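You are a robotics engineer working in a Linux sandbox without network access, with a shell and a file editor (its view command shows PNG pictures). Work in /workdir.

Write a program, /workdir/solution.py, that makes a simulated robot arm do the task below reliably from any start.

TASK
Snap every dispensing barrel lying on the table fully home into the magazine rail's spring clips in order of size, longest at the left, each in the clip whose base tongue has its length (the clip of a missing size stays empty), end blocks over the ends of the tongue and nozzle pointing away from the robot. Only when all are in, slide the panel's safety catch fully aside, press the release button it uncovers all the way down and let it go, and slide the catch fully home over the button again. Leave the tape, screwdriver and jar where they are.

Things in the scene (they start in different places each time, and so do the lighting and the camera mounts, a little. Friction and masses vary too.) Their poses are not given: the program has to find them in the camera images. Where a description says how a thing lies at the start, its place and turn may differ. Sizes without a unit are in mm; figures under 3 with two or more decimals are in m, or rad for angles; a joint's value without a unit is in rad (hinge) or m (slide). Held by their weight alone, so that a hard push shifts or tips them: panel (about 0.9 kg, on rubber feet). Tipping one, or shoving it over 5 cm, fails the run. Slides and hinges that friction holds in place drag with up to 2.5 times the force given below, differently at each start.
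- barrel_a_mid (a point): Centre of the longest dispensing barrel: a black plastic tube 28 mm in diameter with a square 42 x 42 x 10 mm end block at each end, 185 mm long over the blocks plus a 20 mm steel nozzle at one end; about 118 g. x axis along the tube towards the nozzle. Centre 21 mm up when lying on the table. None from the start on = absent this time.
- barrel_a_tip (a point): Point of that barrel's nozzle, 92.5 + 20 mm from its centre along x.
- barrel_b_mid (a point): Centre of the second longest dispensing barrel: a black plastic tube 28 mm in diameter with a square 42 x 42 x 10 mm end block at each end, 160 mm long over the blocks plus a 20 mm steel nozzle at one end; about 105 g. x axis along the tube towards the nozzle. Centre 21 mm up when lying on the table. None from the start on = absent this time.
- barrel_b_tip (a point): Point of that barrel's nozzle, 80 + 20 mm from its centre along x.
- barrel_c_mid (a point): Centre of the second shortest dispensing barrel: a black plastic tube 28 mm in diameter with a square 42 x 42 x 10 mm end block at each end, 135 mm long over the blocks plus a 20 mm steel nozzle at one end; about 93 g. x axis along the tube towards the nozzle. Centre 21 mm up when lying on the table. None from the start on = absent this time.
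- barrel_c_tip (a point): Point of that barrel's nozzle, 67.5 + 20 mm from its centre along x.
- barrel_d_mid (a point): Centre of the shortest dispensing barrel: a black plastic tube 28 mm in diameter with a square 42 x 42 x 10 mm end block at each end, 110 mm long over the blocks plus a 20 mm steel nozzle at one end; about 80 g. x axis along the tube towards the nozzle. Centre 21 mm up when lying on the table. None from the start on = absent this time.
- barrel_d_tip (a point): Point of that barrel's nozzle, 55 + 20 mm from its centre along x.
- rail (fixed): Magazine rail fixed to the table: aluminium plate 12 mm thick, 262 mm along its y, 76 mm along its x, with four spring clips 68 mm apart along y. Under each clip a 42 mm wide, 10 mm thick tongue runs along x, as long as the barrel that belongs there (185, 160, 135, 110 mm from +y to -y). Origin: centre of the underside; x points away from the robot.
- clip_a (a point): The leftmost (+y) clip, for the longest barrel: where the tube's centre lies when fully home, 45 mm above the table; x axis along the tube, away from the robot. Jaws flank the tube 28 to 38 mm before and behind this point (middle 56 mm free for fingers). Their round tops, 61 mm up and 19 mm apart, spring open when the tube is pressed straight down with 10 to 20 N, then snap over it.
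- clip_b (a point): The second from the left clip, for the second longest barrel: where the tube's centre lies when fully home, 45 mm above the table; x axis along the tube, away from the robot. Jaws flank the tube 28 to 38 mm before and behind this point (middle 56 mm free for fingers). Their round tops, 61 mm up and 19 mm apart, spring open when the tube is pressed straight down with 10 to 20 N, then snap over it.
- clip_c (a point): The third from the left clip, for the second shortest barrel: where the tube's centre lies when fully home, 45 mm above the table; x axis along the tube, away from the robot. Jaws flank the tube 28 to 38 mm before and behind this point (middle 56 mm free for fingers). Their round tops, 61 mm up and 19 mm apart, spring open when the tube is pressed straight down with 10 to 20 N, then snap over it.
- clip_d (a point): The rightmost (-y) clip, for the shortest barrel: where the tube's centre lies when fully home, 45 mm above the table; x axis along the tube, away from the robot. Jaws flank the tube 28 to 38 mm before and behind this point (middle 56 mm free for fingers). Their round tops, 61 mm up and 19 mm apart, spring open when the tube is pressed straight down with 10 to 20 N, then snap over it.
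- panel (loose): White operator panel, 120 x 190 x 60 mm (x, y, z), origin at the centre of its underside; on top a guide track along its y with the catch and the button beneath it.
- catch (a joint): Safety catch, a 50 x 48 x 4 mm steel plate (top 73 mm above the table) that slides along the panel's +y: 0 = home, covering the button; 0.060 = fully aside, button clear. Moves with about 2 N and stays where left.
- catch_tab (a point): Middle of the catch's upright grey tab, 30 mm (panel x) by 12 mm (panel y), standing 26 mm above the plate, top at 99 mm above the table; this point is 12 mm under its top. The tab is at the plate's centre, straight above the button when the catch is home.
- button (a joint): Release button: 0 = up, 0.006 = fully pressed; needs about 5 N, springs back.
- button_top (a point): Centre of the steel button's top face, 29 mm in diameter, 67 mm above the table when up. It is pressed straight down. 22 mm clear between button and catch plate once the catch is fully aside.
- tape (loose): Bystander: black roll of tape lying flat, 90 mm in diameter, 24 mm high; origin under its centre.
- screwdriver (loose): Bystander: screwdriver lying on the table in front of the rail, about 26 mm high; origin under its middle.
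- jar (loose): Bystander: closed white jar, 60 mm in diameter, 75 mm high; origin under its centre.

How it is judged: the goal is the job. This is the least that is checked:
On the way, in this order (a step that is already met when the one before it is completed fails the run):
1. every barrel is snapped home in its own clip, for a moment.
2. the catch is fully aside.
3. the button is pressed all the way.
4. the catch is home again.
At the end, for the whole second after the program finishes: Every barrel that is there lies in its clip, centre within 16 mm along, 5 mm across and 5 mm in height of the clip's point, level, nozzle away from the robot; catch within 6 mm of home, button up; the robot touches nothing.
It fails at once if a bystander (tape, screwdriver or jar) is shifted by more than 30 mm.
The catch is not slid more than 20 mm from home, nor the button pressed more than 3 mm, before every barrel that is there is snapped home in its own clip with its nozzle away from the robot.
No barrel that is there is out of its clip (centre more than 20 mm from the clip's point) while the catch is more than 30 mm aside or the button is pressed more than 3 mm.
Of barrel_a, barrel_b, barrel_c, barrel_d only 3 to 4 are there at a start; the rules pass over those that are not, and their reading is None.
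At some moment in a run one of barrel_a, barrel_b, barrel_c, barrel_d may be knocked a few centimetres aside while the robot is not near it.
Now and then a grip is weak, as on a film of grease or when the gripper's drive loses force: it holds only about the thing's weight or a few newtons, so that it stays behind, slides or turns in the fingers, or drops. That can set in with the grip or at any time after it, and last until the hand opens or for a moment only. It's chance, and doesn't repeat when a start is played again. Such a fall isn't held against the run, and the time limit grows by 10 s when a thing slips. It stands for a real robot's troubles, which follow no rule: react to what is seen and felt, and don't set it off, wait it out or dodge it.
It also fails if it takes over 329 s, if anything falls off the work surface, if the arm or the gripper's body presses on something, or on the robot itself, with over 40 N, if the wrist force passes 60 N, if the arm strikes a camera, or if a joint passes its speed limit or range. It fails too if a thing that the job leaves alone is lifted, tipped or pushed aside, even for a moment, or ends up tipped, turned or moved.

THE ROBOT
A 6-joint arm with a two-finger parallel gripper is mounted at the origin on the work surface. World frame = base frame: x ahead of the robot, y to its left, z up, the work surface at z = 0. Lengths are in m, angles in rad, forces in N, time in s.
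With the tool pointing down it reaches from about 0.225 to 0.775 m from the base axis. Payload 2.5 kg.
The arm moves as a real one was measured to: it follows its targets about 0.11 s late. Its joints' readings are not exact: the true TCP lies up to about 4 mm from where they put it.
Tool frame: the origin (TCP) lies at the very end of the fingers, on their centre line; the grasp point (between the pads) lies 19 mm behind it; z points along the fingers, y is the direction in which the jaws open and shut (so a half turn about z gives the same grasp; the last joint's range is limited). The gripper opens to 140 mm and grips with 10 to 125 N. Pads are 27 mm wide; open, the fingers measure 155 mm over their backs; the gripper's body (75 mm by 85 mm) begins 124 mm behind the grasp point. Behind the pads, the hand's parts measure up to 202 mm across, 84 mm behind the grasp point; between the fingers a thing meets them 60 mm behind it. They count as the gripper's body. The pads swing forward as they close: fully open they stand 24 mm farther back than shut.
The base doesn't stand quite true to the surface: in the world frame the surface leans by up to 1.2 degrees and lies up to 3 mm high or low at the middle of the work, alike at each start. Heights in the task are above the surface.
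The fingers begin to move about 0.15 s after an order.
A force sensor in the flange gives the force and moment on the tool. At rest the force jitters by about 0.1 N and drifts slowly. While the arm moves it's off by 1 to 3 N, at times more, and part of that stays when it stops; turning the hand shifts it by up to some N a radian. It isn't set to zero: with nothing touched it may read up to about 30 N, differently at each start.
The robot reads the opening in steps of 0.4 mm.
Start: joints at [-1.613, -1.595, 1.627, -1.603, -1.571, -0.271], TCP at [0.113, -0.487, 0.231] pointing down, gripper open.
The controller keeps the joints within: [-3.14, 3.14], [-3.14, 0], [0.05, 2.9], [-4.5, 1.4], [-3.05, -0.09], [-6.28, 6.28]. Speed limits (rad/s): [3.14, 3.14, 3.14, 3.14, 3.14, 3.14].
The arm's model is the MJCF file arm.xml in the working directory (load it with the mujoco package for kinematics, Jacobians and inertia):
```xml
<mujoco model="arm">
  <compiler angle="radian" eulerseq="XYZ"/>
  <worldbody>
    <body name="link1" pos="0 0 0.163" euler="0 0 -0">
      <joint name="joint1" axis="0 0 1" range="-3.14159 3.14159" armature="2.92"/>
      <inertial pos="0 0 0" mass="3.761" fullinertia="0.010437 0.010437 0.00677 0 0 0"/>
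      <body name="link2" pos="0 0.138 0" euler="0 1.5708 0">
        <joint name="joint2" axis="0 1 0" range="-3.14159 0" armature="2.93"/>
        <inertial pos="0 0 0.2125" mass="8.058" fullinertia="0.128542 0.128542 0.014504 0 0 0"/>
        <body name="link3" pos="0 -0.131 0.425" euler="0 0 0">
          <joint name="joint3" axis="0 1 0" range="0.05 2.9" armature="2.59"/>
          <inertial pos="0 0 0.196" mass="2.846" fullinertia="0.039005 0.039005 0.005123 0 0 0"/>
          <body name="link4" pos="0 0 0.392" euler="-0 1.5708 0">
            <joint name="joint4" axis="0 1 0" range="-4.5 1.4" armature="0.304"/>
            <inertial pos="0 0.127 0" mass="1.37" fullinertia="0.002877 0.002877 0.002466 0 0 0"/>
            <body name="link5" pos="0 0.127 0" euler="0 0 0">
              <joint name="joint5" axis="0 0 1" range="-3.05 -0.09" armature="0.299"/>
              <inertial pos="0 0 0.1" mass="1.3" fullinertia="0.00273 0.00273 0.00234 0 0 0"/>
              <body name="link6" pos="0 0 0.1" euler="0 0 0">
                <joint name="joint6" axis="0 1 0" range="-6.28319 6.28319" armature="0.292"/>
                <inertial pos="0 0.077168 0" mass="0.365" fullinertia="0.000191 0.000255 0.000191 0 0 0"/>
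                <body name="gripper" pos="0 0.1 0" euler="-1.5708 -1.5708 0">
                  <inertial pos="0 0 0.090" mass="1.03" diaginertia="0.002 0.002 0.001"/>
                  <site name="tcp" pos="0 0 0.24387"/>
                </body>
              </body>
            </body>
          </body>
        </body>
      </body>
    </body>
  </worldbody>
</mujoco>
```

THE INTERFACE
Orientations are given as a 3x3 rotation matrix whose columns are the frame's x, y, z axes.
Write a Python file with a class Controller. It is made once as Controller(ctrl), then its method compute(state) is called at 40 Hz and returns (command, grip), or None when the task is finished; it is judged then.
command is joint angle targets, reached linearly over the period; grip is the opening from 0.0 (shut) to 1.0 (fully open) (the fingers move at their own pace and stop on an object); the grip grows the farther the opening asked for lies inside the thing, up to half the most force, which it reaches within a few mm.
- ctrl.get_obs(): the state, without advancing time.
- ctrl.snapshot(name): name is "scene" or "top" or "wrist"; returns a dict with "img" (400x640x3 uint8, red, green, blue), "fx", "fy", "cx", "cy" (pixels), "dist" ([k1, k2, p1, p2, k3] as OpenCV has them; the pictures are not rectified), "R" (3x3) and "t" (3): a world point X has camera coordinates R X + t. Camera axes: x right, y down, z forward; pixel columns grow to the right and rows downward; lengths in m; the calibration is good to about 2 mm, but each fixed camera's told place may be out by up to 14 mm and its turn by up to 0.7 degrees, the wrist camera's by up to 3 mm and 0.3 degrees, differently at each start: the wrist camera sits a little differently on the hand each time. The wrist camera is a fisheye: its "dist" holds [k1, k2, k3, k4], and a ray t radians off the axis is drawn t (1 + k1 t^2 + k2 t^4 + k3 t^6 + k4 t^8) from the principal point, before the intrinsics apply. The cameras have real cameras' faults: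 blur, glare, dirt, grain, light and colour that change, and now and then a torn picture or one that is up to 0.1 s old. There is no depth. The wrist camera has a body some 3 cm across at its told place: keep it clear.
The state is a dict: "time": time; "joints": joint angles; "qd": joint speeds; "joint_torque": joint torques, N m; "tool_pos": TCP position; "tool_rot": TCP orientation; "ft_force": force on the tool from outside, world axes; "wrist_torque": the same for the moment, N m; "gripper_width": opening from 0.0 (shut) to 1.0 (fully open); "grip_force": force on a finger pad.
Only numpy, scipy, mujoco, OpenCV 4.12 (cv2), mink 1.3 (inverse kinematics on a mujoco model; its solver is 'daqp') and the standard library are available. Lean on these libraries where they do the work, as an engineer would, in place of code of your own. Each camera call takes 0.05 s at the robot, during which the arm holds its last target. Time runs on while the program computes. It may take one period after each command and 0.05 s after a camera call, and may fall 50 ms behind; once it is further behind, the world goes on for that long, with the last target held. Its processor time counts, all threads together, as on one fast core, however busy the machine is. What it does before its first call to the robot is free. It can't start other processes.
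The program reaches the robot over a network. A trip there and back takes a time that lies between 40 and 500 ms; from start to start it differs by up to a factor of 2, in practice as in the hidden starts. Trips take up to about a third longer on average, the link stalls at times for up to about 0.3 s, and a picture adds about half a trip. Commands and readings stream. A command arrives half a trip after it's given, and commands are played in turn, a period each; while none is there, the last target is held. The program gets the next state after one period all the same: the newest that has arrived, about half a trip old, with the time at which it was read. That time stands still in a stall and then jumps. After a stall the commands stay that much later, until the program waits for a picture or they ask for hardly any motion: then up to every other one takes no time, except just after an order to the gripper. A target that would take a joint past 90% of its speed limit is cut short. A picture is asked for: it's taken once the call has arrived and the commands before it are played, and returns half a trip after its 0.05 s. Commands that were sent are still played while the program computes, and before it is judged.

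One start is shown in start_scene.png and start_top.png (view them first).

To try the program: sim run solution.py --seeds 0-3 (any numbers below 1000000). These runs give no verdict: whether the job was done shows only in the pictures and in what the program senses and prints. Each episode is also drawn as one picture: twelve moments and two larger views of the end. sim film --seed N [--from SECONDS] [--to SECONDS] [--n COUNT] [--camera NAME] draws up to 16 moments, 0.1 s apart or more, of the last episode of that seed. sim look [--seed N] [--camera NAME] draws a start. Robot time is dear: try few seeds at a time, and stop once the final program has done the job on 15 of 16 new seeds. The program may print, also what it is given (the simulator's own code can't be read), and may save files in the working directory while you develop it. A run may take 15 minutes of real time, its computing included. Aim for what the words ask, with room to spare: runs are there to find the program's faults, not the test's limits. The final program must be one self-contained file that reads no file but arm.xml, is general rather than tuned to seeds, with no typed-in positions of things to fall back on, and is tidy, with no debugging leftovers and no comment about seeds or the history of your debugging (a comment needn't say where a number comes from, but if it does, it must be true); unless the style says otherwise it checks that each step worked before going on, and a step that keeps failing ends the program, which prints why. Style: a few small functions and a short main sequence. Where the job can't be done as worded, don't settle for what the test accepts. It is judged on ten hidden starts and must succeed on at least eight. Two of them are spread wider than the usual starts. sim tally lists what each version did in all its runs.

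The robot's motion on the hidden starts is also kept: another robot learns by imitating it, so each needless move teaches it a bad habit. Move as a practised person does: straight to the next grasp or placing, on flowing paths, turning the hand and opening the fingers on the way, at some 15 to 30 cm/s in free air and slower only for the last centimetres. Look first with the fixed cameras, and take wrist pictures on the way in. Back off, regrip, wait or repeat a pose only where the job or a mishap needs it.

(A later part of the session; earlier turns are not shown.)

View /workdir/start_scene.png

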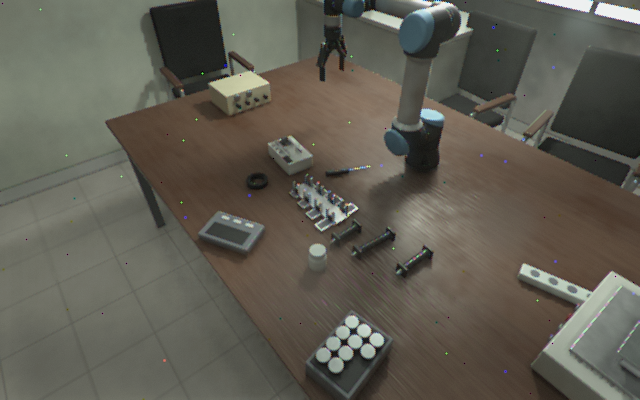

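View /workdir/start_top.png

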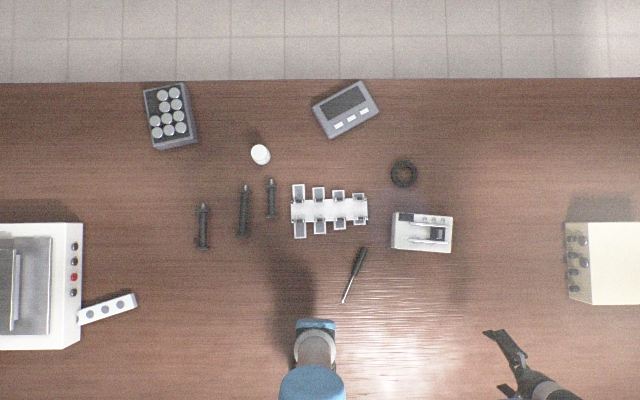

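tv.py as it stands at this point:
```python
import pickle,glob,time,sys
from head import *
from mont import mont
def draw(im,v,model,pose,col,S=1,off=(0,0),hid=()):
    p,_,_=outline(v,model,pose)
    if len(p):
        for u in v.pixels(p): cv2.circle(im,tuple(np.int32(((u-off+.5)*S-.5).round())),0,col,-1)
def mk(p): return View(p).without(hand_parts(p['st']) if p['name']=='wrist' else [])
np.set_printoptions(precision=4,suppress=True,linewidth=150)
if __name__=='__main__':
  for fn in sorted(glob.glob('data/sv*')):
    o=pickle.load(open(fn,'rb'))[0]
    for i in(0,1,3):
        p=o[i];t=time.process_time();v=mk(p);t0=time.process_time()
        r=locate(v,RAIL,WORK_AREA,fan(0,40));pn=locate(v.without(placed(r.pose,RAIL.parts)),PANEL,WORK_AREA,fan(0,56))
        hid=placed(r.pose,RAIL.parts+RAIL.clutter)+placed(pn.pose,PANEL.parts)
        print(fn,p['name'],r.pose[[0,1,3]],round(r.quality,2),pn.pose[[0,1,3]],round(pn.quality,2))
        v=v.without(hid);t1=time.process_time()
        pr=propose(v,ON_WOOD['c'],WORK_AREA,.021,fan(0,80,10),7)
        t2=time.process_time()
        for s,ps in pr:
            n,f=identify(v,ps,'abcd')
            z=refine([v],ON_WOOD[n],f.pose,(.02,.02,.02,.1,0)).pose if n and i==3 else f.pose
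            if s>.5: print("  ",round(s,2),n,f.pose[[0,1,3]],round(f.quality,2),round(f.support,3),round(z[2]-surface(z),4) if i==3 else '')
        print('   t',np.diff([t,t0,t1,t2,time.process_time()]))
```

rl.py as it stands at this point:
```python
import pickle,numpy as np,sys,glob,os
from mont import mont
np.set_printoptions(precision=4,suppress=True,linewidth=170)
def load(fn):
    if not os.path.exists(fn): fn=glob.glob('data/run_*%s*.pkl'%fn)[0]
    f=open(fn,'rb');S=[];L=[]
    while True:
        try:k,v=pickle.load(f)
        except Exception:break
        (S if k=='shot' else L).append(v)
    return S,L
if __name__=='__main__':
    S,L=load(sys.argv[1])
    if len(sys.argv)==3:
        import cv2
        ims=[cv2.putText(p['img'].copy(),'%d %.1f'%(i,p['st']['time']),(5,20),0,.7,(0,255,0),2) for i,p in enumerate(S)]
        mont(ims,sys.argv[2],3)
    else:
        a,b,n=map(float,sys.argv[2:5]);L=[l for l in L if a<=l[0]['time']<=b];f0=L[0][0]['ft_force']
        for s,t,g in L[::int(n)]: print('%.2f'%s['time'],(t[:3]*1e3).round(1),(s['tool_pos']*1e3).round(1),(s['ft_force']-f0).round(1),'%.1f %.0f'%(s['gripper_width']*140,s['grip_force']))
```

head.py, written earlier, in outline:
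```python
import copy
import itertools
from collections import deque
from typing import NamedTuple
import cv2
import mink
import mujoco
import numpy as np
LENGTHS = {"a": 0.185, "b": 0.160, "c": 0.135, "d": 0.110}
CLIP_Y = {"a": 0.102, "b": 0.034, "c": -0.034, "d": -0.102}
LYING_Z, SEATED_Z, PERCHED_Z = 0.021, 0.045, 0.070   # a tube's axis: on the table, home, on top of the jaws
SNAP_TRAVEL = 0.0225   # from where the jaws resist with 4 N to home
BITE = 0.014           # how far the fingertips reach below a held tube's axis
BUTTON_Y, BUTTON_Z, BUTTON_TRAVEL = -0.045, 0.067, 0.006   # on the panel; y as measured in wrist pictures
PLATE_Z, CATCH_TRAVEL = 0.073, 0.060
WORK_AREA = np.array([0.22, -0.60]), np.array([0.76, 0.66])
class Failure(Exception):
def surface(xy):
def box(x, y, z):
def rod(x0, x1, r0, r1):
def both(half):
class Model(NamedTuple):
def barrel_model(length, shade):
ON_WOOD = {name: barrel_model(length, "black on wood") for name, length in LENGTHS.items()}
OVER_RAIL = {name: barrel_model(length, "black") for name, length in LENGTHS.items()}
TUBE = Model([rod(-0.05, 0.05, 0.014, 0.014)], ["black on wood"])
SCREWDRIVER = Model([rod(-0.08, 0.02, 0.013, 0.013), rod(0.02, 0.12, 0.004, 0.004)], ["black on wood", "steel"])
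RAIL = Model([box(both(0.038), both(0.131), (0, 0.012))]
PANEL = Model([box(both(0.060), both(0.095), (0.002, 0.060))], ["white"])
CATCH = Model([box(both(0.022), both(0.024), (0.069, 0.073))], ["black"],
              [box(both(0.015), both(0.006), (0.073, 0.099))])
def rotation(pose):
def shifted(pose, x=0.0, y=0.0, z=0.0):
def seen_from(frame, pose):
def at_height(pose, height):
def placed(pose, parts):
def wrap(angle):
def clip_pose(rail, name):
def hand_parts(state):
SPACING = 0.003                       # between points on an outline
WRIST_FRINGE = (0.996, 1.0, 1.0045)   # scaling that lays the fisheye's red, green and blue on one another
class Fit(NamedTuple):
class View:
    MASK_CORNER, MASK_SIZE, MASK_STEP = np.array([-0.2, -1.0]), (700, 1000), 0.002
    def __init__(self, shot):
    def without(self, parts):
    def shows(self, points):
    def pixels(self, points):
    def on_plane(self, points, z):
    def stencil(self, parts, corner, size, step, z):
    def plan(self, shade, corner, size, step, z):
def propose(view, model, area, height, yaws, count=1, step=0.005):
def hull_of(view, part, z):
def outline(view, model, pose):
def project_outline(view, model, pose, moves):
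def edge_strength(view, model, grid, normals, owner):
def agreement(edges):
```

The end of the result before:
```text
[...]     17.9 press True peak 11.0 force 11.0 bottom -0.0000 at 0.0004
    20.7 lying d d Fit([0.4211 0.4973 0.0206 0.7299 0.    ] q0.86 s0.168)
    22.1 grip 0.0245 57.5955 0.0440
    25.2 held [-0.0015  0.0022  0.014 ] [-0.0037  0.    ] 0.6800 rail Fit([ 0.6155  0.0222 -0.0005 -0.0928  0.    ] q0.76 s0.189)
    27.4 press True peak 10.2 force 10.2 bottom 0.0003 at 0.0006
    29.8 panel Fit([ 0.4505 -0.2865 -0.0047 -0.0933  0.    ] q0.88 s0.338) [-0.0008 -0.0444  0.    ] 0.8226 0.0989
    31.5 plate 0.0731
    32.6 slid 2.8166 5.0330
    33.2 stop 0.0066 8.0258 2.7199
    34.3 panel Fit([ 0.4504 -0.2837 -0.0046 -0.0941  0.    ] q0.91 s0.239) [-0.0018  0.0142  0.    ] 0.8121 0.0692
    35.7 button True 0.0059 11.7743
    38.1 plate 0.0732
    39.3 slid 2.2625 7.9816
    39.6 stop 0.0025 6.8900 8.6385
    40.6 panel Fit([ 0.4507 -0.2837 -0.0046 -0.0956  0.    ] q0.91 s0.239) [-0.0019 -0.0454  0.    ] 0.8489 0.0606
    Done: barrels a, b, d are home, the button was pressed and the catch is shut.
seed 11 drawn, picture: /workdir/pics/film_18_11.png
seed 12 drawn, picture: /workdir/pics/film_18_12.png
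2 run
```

```bash
cd /workdir; cat > zz.py <<'E'
from tv import *
from rl import load
for r,ids,rail in(('9973',(2,4,6,8),[0.6011,-0.1618,-0.0017,-0.0778,0]),('0997',(3,5,7),[0.6157,0.0192,-0.0005,-0.0982,0]),('5229',(3,5,8,10),[0.6202,-0.0264,-0.0007,-0.1413,0])):
    S,L=load(r);rail=np.array(rail);vs=[];names='abcd' if len(ids)==4 else 'abd'
    for k,i in enumerate(ids):
        st=S[i]['st'];a=st['tool_rot'][:,0];hand=np.r_[st['tool_pos']+(0,0,.014),np.arctan2(a[1],a[0]),0]
        v=mk(S[i]).without(placed(hand,ON_WOOD[names[k]].parts)+[p for n in names[:k] for p in placed(clip_pose(rail,n),ON_WOOD[n].parts)]);vs.append(v)
        print(i,refine([v],RAIL,rail,(.02,.02,.01,.1,0),rounds=3))
    print('joint',refine(vs,RAIL,rail,(.02,.02,.01,.1,0),rounds=3))
E
python zz.py; python rl.py 5229 22.3 24 2;python rl.py 5229 4.8 6.8 3; python rl.py 5229 47.2 57.7 5
```

View /workdir/pics/film_18_11.png

```text
2 Fit(pose=array([ 0.6003, -0.1595,  0.0047, -0.0725,  0.    ]), quality=np.float64(0.8788505586621451), support=np.float64(0.3577013673206223))
4 Fit(pose=array([ 0.5996, -0.1596,  0.0026, -0.0697,  0.    ]), quality=np.float64(0.8210377208573808), support=np.float64(0.3410405538944784))
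6 Fit(pose=array([ 0.5996, -0.1589,  0.0047, -0.0686,  0.    ]), quality=np.float64(0.7464276065365583), support=np.float64(0.2379957656906155))
8 Fit(pose=array([ 0.5993, -0.1594,  0.0072, -0.0686,  0.    ]), quality=np.float64(0.8070855189040363), support=np.float64(0.17341843105311947))
joint Fit(pose=array([ 0.5999, -0.1593,  0.0048, -0.071 ,  0.    ]), quality=np.float64(0.795266390061088), support=np.float64(1.0565470606332878))
3 Fit(pose=array([ 0.6157,  0.0206,  0.0049, -0.0977,  0.    ]), quality=np.float64(0.8600308814260991), support=np.float64(0.37814538453225344))
5 Fit(pose=array([ 0.6154,  0.0209,  0.0035, -0.0963,  0.    ]), quality=np.float64(0.7965422360852634), support=np.float64(0.3283369714785981))
7 Fit(pose=array([ 0.615 ,  0.0206,  0.0086, -0.0944,  0.    ]), quality=np.float64(0.8471523952167709), support=np.float64(0.23609646467445505))
joint Fit(pose=array([ 0.6155,  0.021 ,  0.0056, -0.0969,  0.    ]), quality=np.float64(0.8213152102967192), support=np.float64(0.9176245280262545))
3 Fit(pose=array([ 0.6261, -0.0284, -0.0015, -0.1407,  0.    ]), quality=np.float64(0.8042902916801385), support=np.float64(0.32990087801099305))
5 Fit(pose=array([ 0.618 , -0.0239,  0.0052, -0.1354,  0.    ]), quality=np.float64(0.7959082002415045), support=np.float64(0.33731378660576183))
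8 Fit(pose=array([ 0.62  , -0.0298,  0.0057, -0.1527,  0.    ]), quality=np.float64(0.6596242796893699), support=np.float64(0.12228303573369324))
10 Fit(pose=array([ 0.6175, -0.0243,  0.0061, -0.1403,  0.    ]), quality=np.float64(0.661925631063968), support=np.float64(0.1272958566970884))
joint Fit(pose=array([ 0.6193, -0.0244,  0.0053, -0.147 ,  0.    ]), quality=np.float64(0.695925567274418), support=np.float64(0.7759168373935239))
22.30 [420.4 129.8   7.7] [420.4 129.8  28.1] [0. 0. 0.] 54.1 0
22.35 [420.4 129.8   5.4] [420.4 129.8  21.7] [ 0.3 -0.   0.2] 54.1 0
22.40 [420.4 129.8   4.5] [420.4 129.8  15.9] [ 0.6 -0.6 -0.3] 54.1 0
22.45 [420.4 129.8   4.4] [420.3 129.8  11. ] [ 1.1 -0.2 -0.7] 54.1 0
22.50 [420.4 129.8   4.4] [420.2 129.8   7.6] [ 0.8 -0.4 -0.3] 54.1 0
22.55 [420.4 129.8   4.4] [420.2 129.8   5.8] [ 0.5 -0.7 -0.2] 54.1 0
22.60 [420.4 129.8   4.4] [420.2 129.8   4.8] [-0.1 -0.5  0.2] 54.1 0
22.65 [420.4 129.8   4.4] [420.3 129.8   4.5] [ 0.4 -0.8  0.6] 46.2 0
22.70 [420.4 129.8   4.4] [420.4 129.8   4.4] [ 0.5 -0.5  0.6] 33.6 0
22.75 [420.4 129.8   4.4] [420.6 129.8   4.7] [ 1.5 -0.2  6.2] 24.5 61
22.80 [420.4 129.8   5. ] [420.7 129.8   4.7] [-1.2 -0.9  8.2] 24.5 61
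22.85 [420.4 129.8   7.2] [420.7 129.8   4.7] [-0.9 -0.7  8.2] 24.5 61
22.90 [420.4 129.8  12. ] [420.7 129.8   4.8] [ 0.6 -0.8  3.8] 24.5 61
22.95 [420.4 129.8  19.4] [420.4 129.8   5. ] [ 0.7 -0.4 -0.5] 24.5 61
23.00 [420.4 129.8  28.3] [420.2 129.8   6.3] [-0.4 -0.4 -0.9] 26.7 19
23.05 [420.4 129.8  37.9] [420.  129.8   9.7] [-0.9 -0.5 -1.4] 27.8 4
23.10 [420.4 129.8  47.5] [420.  129.8  15.3] [ 0.6 -0.7 -1.6] 27.8 3
23.15 [420.4 129.8  57. ] [420.2 129.8  22.9] [ 0.1 -0.4  0.5] 26.4 0
23.20 [420.4 129.8  66.6] [420.3 129.8  31.8] [-0.5 -1.  -0.3] 18.8 0
23.25 [420.2 129.8  76.1] [420.5 129.8  41.1] [ 0.7 -1.1  0.4] 18.0 0
23.30 [418.6 129.3  85. ] [420.6 129.8  50.6] [ 0.5 -0.1 -0.1] 18.0 0
23.35 [414.4 128.2  92.9] [420.6 129.8  60.1] [0.7 0.8 1. ] 18.0 0
23.40 [406.8 126.1  99.3] [420.4 129.7  69.6] [1.1 0.1 0.1] 18.0 0
23.45 [396.6 123.3 104.6] [419.3 129.4  78.8] [1.7 0.7 1. ] 20.2 0
23.50 [385.8 120.3 109.2] [416.4 128.6  87.2] [1.5 0.5 0.1] 32.1 0
23.55 [376.8 117.8 112.7] [410.7 127.   94.5] [2.6 0.6 0.5] 44.4 0
23.60 [370.9 116.2 115.1] [402.4 124.7 100.6] [ 1.2 -0.1  0.9] 53.4 0
23.65 [368.1 115.5 116.2] [392.8 122.1 105.8] [-0.9  0.8  1.2] 54.1 0
23.70 [367.4 115.3 116.5] [383.6 119.6 110. ] [-1.2 -0.1  0.7] 54.1 0
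23.75 [367.4 115.3 116.5] [376.3 117.6 113.2] [-0.6 -0.   1. ] 54.1 0
23.80 [367.4 115.3 116.5] [371.7 116.4 115.1] [-1.4 -0.5  1.1] 54.1 0
23.85 [367.4 115.3 116.5] [369.3 115.7 116.2] [-0.6 -0.5  0.6] 54.1 0
4.80 [497.3 220.6   7. ] [497.3 220.6  23.4] [0. 0. 0.] 54.1 0
4.88 [497.3 220.6   6. ] [497.2 220.6  14.9] [ 0.8 -0.5 -0.7] 54.1 0
4.95 [497.3 220.6   6. ] [497.1 220.6   9.3] [ 0.3 -1.1 -1.7] 54.1 0
5.03 [497.3 220.6   6. ] [497.1 220.6   6.8] [-0.2 -0.9 -0.8] 54.1 0
5.10 [497.3 220.6   6. ] [497.2 220.6   6.1] [-0.6 -1.  -0.3] 46.2 0
5.17 [497.3 220.6   6. ] [497.3 220.7   6. ] [-3.1  8.4  2.6] 27.4 3
5.25 [497.3 220.6   6.6] [497.6 220.7   6.4] [-1.  -1.1  4.8] 24.5 62
5.33 [497.3 220.6  10.9] [497.6 220.7   6.4] [-0.9 -1.   4.1] 24.5 62
5.40 [497.3 220.6  21. ] [497.3 220.6   6.6] [ 0.  -0.7 -1.6] 24.5 62
5.47 [497.3 220.6  34.7] [497.  220.6   9.3] [-0.1 -0.9 -2.9] 24.5 62
5.55 [497.3 220.6  49.1] [496.9 220.5  16.9] [ 0.1  0.1 -2.5] 24.5 62
5.62 [497.3 220.6  63.5] [497.1 220.6  28.8] [-0.3 -0.5 -2. ] 24.5 62
5.70 [497.5 220.4  77.7] [497.3 220.6  42.6] [-0.8 -2.1 -2. ] 26.7 19
5.78 [499.2 217.   89.6] [497.4 220.6  56.9] [-0.7 -1.5 -1.2] 27.4 9
5.85 [504.5 206.8  96.6] [497.6 220.4  71.1] [-0.4 -1.3 -1. ] 23.8 66
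5.92 [512.8 190.6  99.2] [498.9 218.1  83.9] [ 0.   1.4 -0.7] 23.8 65
6.00 [522.1 172.6 100.6] [502.9 210.7  93. ] [-0.8  1.2 -0.8] 23.8 65
6.08 [531.4 154.6 101.9] [509.8 197.3  97.7] [-1.9  0.6 -0.4] 23.8 65
6.15 [540.7 136.5 103.2] [518.3 180.6  99.8] [ 0.2 -0.5 -0. ] 23.8 65
6.22 [550.  118.5 104.6] [527.4 162.8 101.2] [ 0.3 -1.3 -2.2] 23.8 65
6.30 [558.9 101.3 105.8] [536.7 144.8 102.6] [-0.  -1.6 -2.2] 23.8 65
6.38 [565.4  88.7 106.8] [545.9 126.8 103.9] [-1.7 -1.9 -1.6] 23.8 65
6.45 [568.2  83.3 107.2] [554.9 109.3 105.2] [-1.  -2.5 -1.8] 23.8 65
6.53 [568.6  82.5 107.2] [562.2  95.  106.2] [-0.5 -2.6 -1.8] 23.8 65
6.60 [568.6  82.5 107.2] [566.5  86.5 106.8] [-0.  -2.2 -1.2] 23.8 65
6.67 [568.6  82.5 107.2] [568.   83.3 107. ] [-0.4 -1.9 -1.8] 23.8 65
47.20 [ 425.3 -334.1  119.7] [ 425.1 -334.   119.7] [0. 0. 0.] 0.0 0
47.33 [ 432.  -337.6  118.2] [ 425.2 -334.   119.7] [-0.6 -0.1 -0. ] 0.0 0
47.45 [ 450.9 -347.6  114. ] [ 428.3 -335.7  119.1] [-1.9  0.7 -0. ] 0.0 0
47.58 [ 471.  -358.3  108.8] [ 442.  -343.   116.3] [-1.2  1.5 -0.2] 0.0 0
47.70 [ 480.4 -363.2  100.1] [ 461.9 -353.6  111.6] [0.5 0.5 0.6] 0.0 0
47.83 [ 481.  -363.5   88.4] [ 476.5 -361.3  104.4] [ 0.7 -0.9  0.7] 0.0 0
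47.95 [ 481.  -363.5   77.9] [ 480.5 -363.3   93.7] [ 0.3  0.2 -0.3] 0.0 0
48.08 [ 481.  -363.5   73.2] [ 480.9 -363.4   82.6] [-0.3  0.  -1.2] 0.0 0
48.20 [ 481.  -363.5   72.2] [ 480.9 -363.4   75.1] [ 0.3 -0.4 -1. ] 0.0 0
48.33 [ 481.  -363.5   71.2] [ 480.9 -363.4   72.5] [-0.7  0.2  0.1] 0.0 0
48.45 [ 481.  -363.5   70.3] [ 481.  -363.5   71.8] [-0.6  0.2  0.1] 0.0 0
48.58 [ 481.  -363.5   69.2] [ 481.  -363.5   70.7] [-0.6  0.1 -0.2] 0.0 0
48.70 [ 481.  -363.5   68.2] [ 481.  -363.5   69.7] [-0.1  0.2  0.4] 0.0 0
48.83 [ 481.  -363.5   67.2] [ 481.  -363.5   68.7] [-0.6 -0.1  0.5] 0.0 0
48.95 [ 481.1 -363.    67.8] [ 481.  -363.7   68.2] [-4.6  3.4 12.8] 0.0 6
49.08 [ 482.7 -358.3   67.9] [ 481.  -363.6   68.4] [-3.7  0.3  7.8] 0.0 4
49.20 [ 485.5 -350.3   68. ] [ 481.8 -361.3   68.4] [-3.5 -1.2  6.7] -0.0 3
49.33 [ 488.4 -342.    68.1] [ 484.2 -354.6   68.5] [-3.8 -1.3  6.8] -0.0 3
49.45 [ 491.3 -333.8   68.1] [ 487.  -346.5   68.6] [-3.  -0.7  7.1] -0.0 3
49.58 [ 494.1 -325.5   68.2] [ 489.9 -338.2   68.7] [-3.9 -1.6  6.8] -0.0 3
49.70 [ 496.9 -317.7   68.3] [ 492.8 -330.    68.8] [-3.3 -2.2  6.9] -0.0 3
49.83 [ 498.4 -313.2   68.4] [ 495.6 -321.9   68.9] [-3.  -0.8  6.2] -0.0 3
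49.95 [ 499.1 -311.4   68.4] [ 497.8 -315.7   69. ] [-2.8 -0.9  6.3] -0.0 3
50.08 [ 499.7 -309.6   68.4] [ 498.8 -312.8   69. ] [-2.2 -1.1  6.5] -0.0 3
50.20 [ 500.3 -307.8   68.4] [ 499.5 -311.    69. ] [-2.5 -1.5  6.6] -0.0 3
50.33 [ 500.7 -306.8   68.5] [ 500.  -309.5   69.1] [-2.3 -4.6  4.8] -0.0 3
50.45 [ 500.7 -306.8   70.6] [ 500.6 -308.    69.1] [-1.6 -4.3  4. ] -0.0 2
50.58 [ 499.9 -309.1   75.1] [ 500.6 -307.    69.6] [ 0.   0.4 -1.1] -0.0 0
50.70 [ 496.7 -318.1   76.4] [ 500.3 -307.7   73.1] [0.7 0.6 0.1] -0.0 0
50.83 [ 492.8 -329.4   76.5] [ 498.3 -313.8   76. ] [-0.8  0.8 -0.8] -0.0 0
50.95 [ 488.9 -340.5   76.5] [ 494.7 -324.2   76.5] [-0.3  0.2 -0.5] -0.0 0
51.08 [ 486.7 -346.9   76.5] [ 490.8 -335.4   76.5] [ 0.6  0.2 -1.3] -0.0 0
51.20 [ 486.5 -347.6   76.5] [ 487.6 -344.2   76.5] [-0.8 -0.3  0. ] -0.0 0
51.33 [ 486.5 -347.6   76.5] [ 486.6 -347.3   76.5] [-0.3  0.1 -0.7] -0.0 0
51.59 [ 486.9 -347.4   75.2] [ 486.5 -347.6   76.5] [ 0.   0.3 -0.7] -0.0 0
51.72 [ 487.4 -347.2   68.6] [ 486.7 -347.5   76.1] [-0.4  0.5 -0.8] -0.0 0
51.84 [ 487.4 -347.2   63.1] [ 487.3 -347.4   71.9] [-0.1  0.3  0.2] -0.0 0
51.97 [ 487.4 -347.2   61.3] [ 487.4 -347.2   65.4] [-0.   0.6 -1.1] -0.0 0
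52.09 [ 487.4 -347.2   60.5] [ 487.4 -347.2   62.1] [-0.9  0.9  1.3] 0.0 1
52.22 [ 487.4 -347.2   59.6] [ 487.4 -347.2   61.2] [-0.8  1.3  2.4] 0.0 1
52.34 [ 487.4 -347.2   58.5] [ 487.4 -347.2   60.1] [-0.7  1.4  3.1] 0.0 1
52.47 [ 487.4 -347.2   57.5] [ 487.4 -347.2   59.1] [-1.2  1.7  3.2] 0.0 2
52.59 [ 487.4 -347.2   56.5] [ 487.4 -347.2   58.2] [-1.5  2.2  3.3] 0.0 2
52.72 [ 487.4 -347.2   55.5] [ 487.4 -347.2   57.2] [-1.3  1.8  4.2] 0.0 2
52.84 [ 487.4 -347.2   54.9] [ 487.5 -347.2   56.5] [-3.9  4.3 12.2] 0.0 6
52.97 [ 487.4 -347.2   57.4] [ 487.6 -347.3   56.3] [-7.6  6.9 20.6] 0.0 10
53.09 [ 487.4 -347.2   66.9] [ 487.5 -347.2   56.8] [-2.4  2.2  4.4] 0.0 2
53.22 [ 487.4 -347.2   78.8] [ 487.3 -347.1   62.4] [-1.1  0.4  0.4] 0.0 1
53.34 [ 487.4 -347.2   90.8] [ 487.4 -347.2   73.2] [-1.3 -0.  -0.1] 0.0 0
53.47 [ 487.9 -345.8  102. ] [ 487.4 -347.2   85.2] [-1.2 -0.   0.4] 0.0 0
53.59 [ 492.3 -333.3  107.4] [ 487.6 -346.8   96.9] [-1.2 -0.3  0.1] 0.0 0
53.72 [ 499.9 -311.7  107.9] [ 490.1 -339.9  105.2] [-1.1 -1.8 -0.2] 0.0 0
53.84 [ 507.7 -289.7  108.1] [ 496.5 -321.8  107.6] [-1.1  0.4  0.2] 0.0 0
53.97 [ 513.1 -274.4  104.5] [ 504.2 -300.   108. ] [-0.1  0.3 -0.8] 0.0 0
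54.09 [ 514.  -271.8   94.2] [ 511.  -281.   106.7] [-0.4  0.8  0.8] 0.0 0
54.22 [ 514.  -271.8   82.7] [ 513.8 -273.    99.3] [-0.2  0.9 -0.4] 0.0 0
54.34 [ 514.  -271.8   75.3] [ 514.1 -271.8   88. ] [-0.2  0.5  0.5] 0.0 0
54.47 [ 514.  -271.8   73.2] [ 513.9 -271.7   78.4] [-0.   0.5 -0.6] 0.0 0
54.59 [ 514.  -271.8   72.9] [ 513.9 -271.7   74.2] [-0.5 -0.  -0. ] 0.0 0
54.72 [ 514.  -271.8   71.8] [ 514.  -271.7   73.2] [-0.4 -0.4  0.2] 0.0 0
54.84 [ 514.  -271.8   70.8] [ 514.  -271.8   72.2] [-0.7  0.   0.2] 0.0 0
54.97 [ 514.  -271.8   69.9] [ 514.  -271.8   71.3] [-0.3  0.2  0.1] 0.0 0
55.09 [ 514.  -271.8   68.9] [ 514.  -271.8   70.3] [-0.4 -0.3 -0.4] 0.0 0
55.22 [ 514.  -271.8   68.9] [ 514.1 -271.8   69.5] [-2.1  1.7  5.9] 0.0 3
55.34 [ 513.4 -273.4   68.9] [ 514.1 -271.9   69.3] [-5.   3.2 11.8] 0.0 6
55.47 [ 511.1 -280.    68.8] [ 513.9 -272.5   69.4] [-3.4  3.3  8.3] 0.0 4
55.59 [ 508.2 -288.1   68.7] [ 512.4 -276.8   69.4] [-3.   3.   7.8] 0.0 4
55.72 [ 505.4 -296.3   68.7] [ 509.7 -284.3   69.3] [-2.1  2.5  7.2] 0.0 4
55.84 [ 502.5 -304.5   68.6] [ 506.8 -292.5   69.2] [-2.7  3.7  7.6] 0.0 4
55.97 [ 499.6 -312.7   68.5] [ 503.9 -300.7   69.1] [-3.1  3.   7.4] 0.0 4
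56.09 [ 496.8 -320.5   68.4] [ 501.1 -308.8   69. ] [-2.2  3.1  7.8] 0.0 4
56.22 [ 495.2 -325.    68.3] [ 498.2 -316.9   68.9] [-2.6  2.3  7.1] 0.0 4
56.34 [ 494.5 -327.    68.3] [ 496.  -323.1   68.8] [-2.3  2.4  6.5] 0.0 4
56.47 [ 493.9 -328.8   68.3] [ 495.  -326.1   68.8] [-2.5  2.7  6.8] 0.0 4
56.59 [ 493.3 -330.5   68.3] [ 494.3 -328.    68.8] [-2.3  2.4  7. ] 0.0 4
56.72 [ 493.2 -330.9   68.7] [ 494.  -329.1   68.8] [0.5 7.4 9.1] 0.0 4
56.84 [ 493.2 -330.9   72.6] [ 493.7 -330.3   68.9] [1.3 3.9 4.7] 0.0 2
56.97 [ 493.2 -330.9   81.4] [ 493.1 -330.8   70.5] [-0.5 -0.1 -0.8] 0.0 0
57.09 [ 493.2 -330.9   93.2] [ 493.1 -330.8   77.1] [-0.6 -0.4  0. ] 0.0 0
57.22 [ 493.2 -330.9  103.8] [ 493.1 -330.9   87.6] [ 0.2 -0.2 -1.1] 0.0 0
57.34 [ 493.2 -330.9  107.6] [ 493.2 -330.9   99.1] [ 0.1 -0.6  0.7] 0.0 0
57.47 [ 493.2 -330.9  107.7] [ 493.3 -331.   106.2] [-0.7  0.5  0.3] 0.0 0
```

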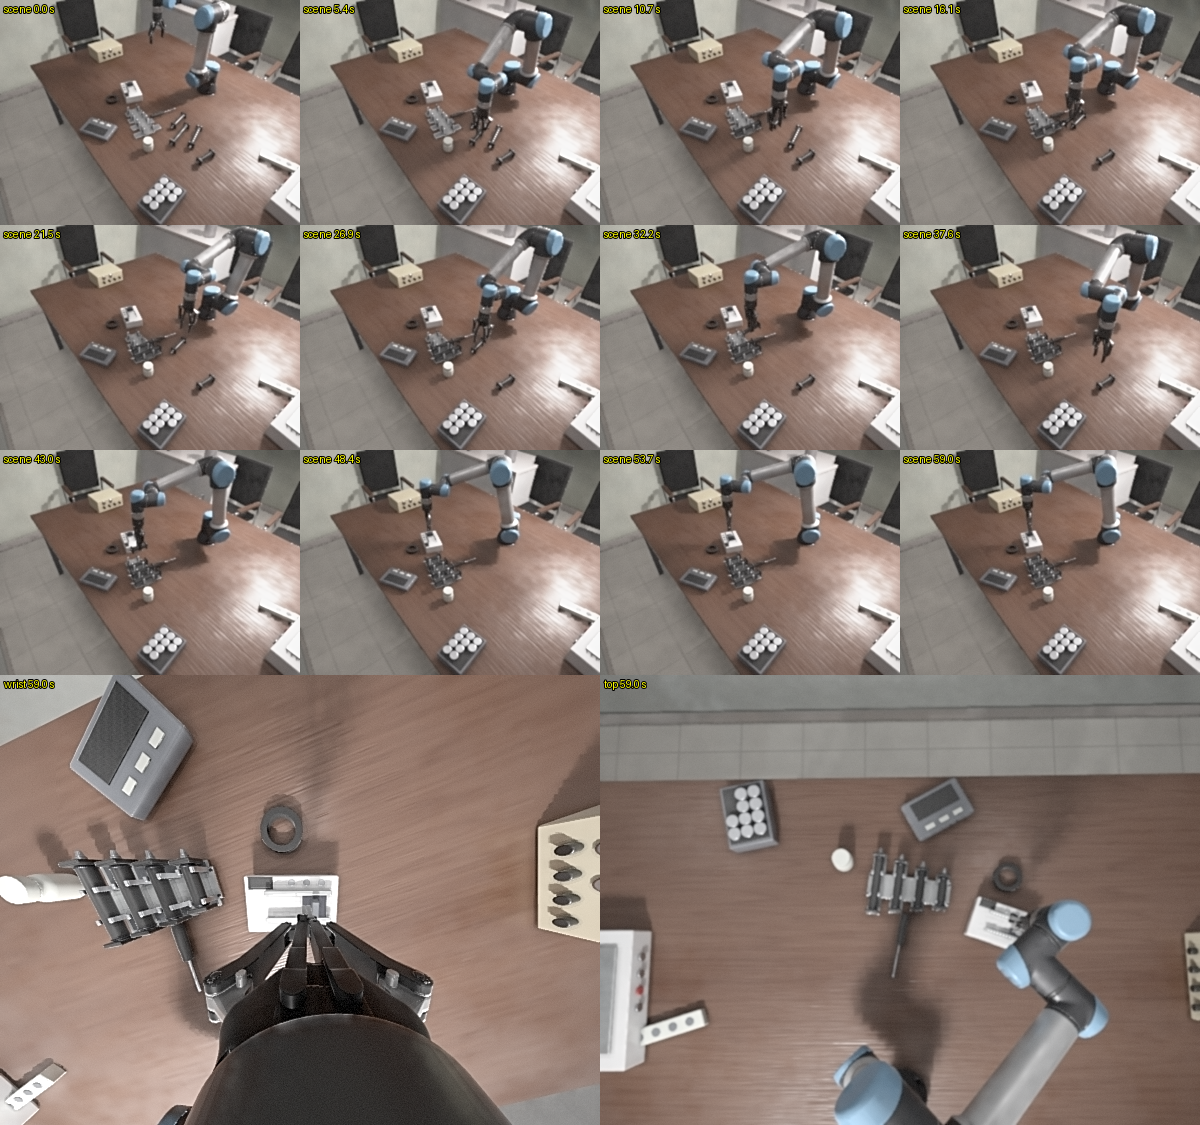

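```bash
cd /workdir; cat > zz.py <<'E'
from tv import *
from rl import load
import head
ims=[]
for k in (1,1.018):
  for r in('9973','0997','5229'):
    S,L=load(r);out=[]
    for p in S:
        if p['name']!='wrist': continue
        p=dict(p);p['fx']*=k;p['fy']*=k
        st=p['st'];a=st['tool_rot'][:,0];hand=np.r_[st['tool_pos'],np.arctan2(a[1],a[0]),0];w=st['gripper_width']*140;v=mk(p)
        if w>50:
            n,f=identify(v,at_height(shifted(hand,x=.055),.021),'abcd')
            if n is None: continue
            g=refine([v],ON_WOOD[n],f.pose,(.02,.02,.02,.1,0),rounds=3);h=refine([v],ON_WOOD[n],f.pose,(.02,.02,.02,.1,.15),rounds=3)
            out.append('%s %.1f (q%.2f>%.2f; pitch %.2f q%.2f)'%(n,(g.pose[2]-surface(g.pose))*1e3,f.quality,g.quality,h.pose[4],h.quality))
        elif w>20:
            fs=[(refine([v],OVER_RAIL[n],shifted(hand,z=.014),(.01,.004,.01,.02,0),rounds=3),n) for n in 'abcd'];g,n=max(fs,key=lambda a:a[0].quality)
            out.append('held %s %s q%.2f'%(n,(seen_from(hand,g.pose)*1e3).round(1),g.quality))
            if k>1:
                im=cv2.resize(p['img'][80:320,250:410],None,fx=3,fy=3,interpolation=cv2.INTER_CUBIC);draw(im,v,OVER_RAIL[n],g.pose,(0,255,0),3,(250,80));ims.append(im)
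    print(k,r,*out,sep='\n   ')
mont(ims[::2]+ims[-1:]*2,'a.png',4)
E
python zz.py
```

View /workdir/a.png

```text
1
   9973
   a 23.3 (q0.83>0.83; pitch -0.05 q0.84)
   held a [-1.1 -0.5  4.4] q0.74
   b 22.8 (q0.84>0.84; pitch -0.09 q0.84)
   held b [-2.   0.2  5.2] q0.67
   c 24.0 (q0.83>0.84; pitch -0.02 q0.84)
   held c [-2.3  0.1  3.1] q0.69
   d 22.3 (q0.81>0.80; pitch -0.05 q0.79)
   held d [-3.1 -0.3  6.9] q0.65
1
   0997
   a 19.0 (q0.83>0.84; pitch -0.14 q0.85)
   held a [-0.2  1.6  3. ] q0.72
   b 19.9 (q0.83>0.83; pitch -0.10 q0.84)
   held b [-1.9  2.3 11.6] q0.71
   d 20.9 (q0.85>0.86; pitch -0.11 q0.86)
   held d [-4.7  2.1  4.7] q0.67
1
   5229
   a 19.0 (q0.78>0.78; pitch -0.10 q0.80)
   held a [ 0.1  0.2 -1.3] q0.70
   b 22.2 (q0.82>0.82; pitch -0.11 q0.83)
   held b [-5.2  0.7  4.8] q0.73
   c 21.9 (q0.78>0.77; pitch -0.13 q0.78)
   c 19.2 (q0.79>0.78; pitch -0.14 q0.78)
   held c [0.4 0.1 2.6] q0.67
   d 24.8 (q0.82>0.82; pitch -0.04 q0.82)
   held d [-2.3 -0.3 -7.8] q0.65
1.018
   9973
   a 17.7 (q0.83>0.84; pitch -0.04 q0.84)
   held a [-1.8 -0.4  1. ] q0.76
   b 17.5 (q0.83>0.84; pitch -0.08 q0.84)
   held b [-2.7  0.3  1.9] q0.67
   c 18.5 (q0.84>0.84; pitch -0.02 q0.84)
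   held c [-3.1  0.4  2.3] q0.70
   d 16.7 (q0.79>0.80; pitch -0.05 q0.79)
   held d [-3.8 -0.4  2.9] q0.64
1.018
   0997
   a 13.4 (q0.82>0.84; pitch -0.14 q0.85)
   held a [-1.2  1.8  1. ] q0.72
   b 14.3 (q0.82>0.84; pitch -0.10 q0.84)
   held b [-2.6  2.4  7.3] q0.70
   d 15.4 (q0.85>0.86; pitch -0.11 q0.86)
   held d [-5.5  2.2  0.7] q0.69
1.018
   5229
   a 13.3 (q0.78>0.78; pitch -0.10 q0.80)
   held a [-0.8  0.4 -3.7] q0.71
   b 16.9 (q0.84>0.82; pitch -0.11 q0.83)
   held b [-6.   0.8  1.6] q0.73
   c 16.4 (q0.78>0.78; pitch -0.13 q0.79)
   c 13.7 (q0.80>0.79; pitch -0.13 q0.78)
   held c [-0.3  0.6  5.9] q0.66
   d 19.2 (q0.81>0.82; pitch -0.03 q0.82)
   held d [ -3.1  -0.3 -11.6] q0.65
```

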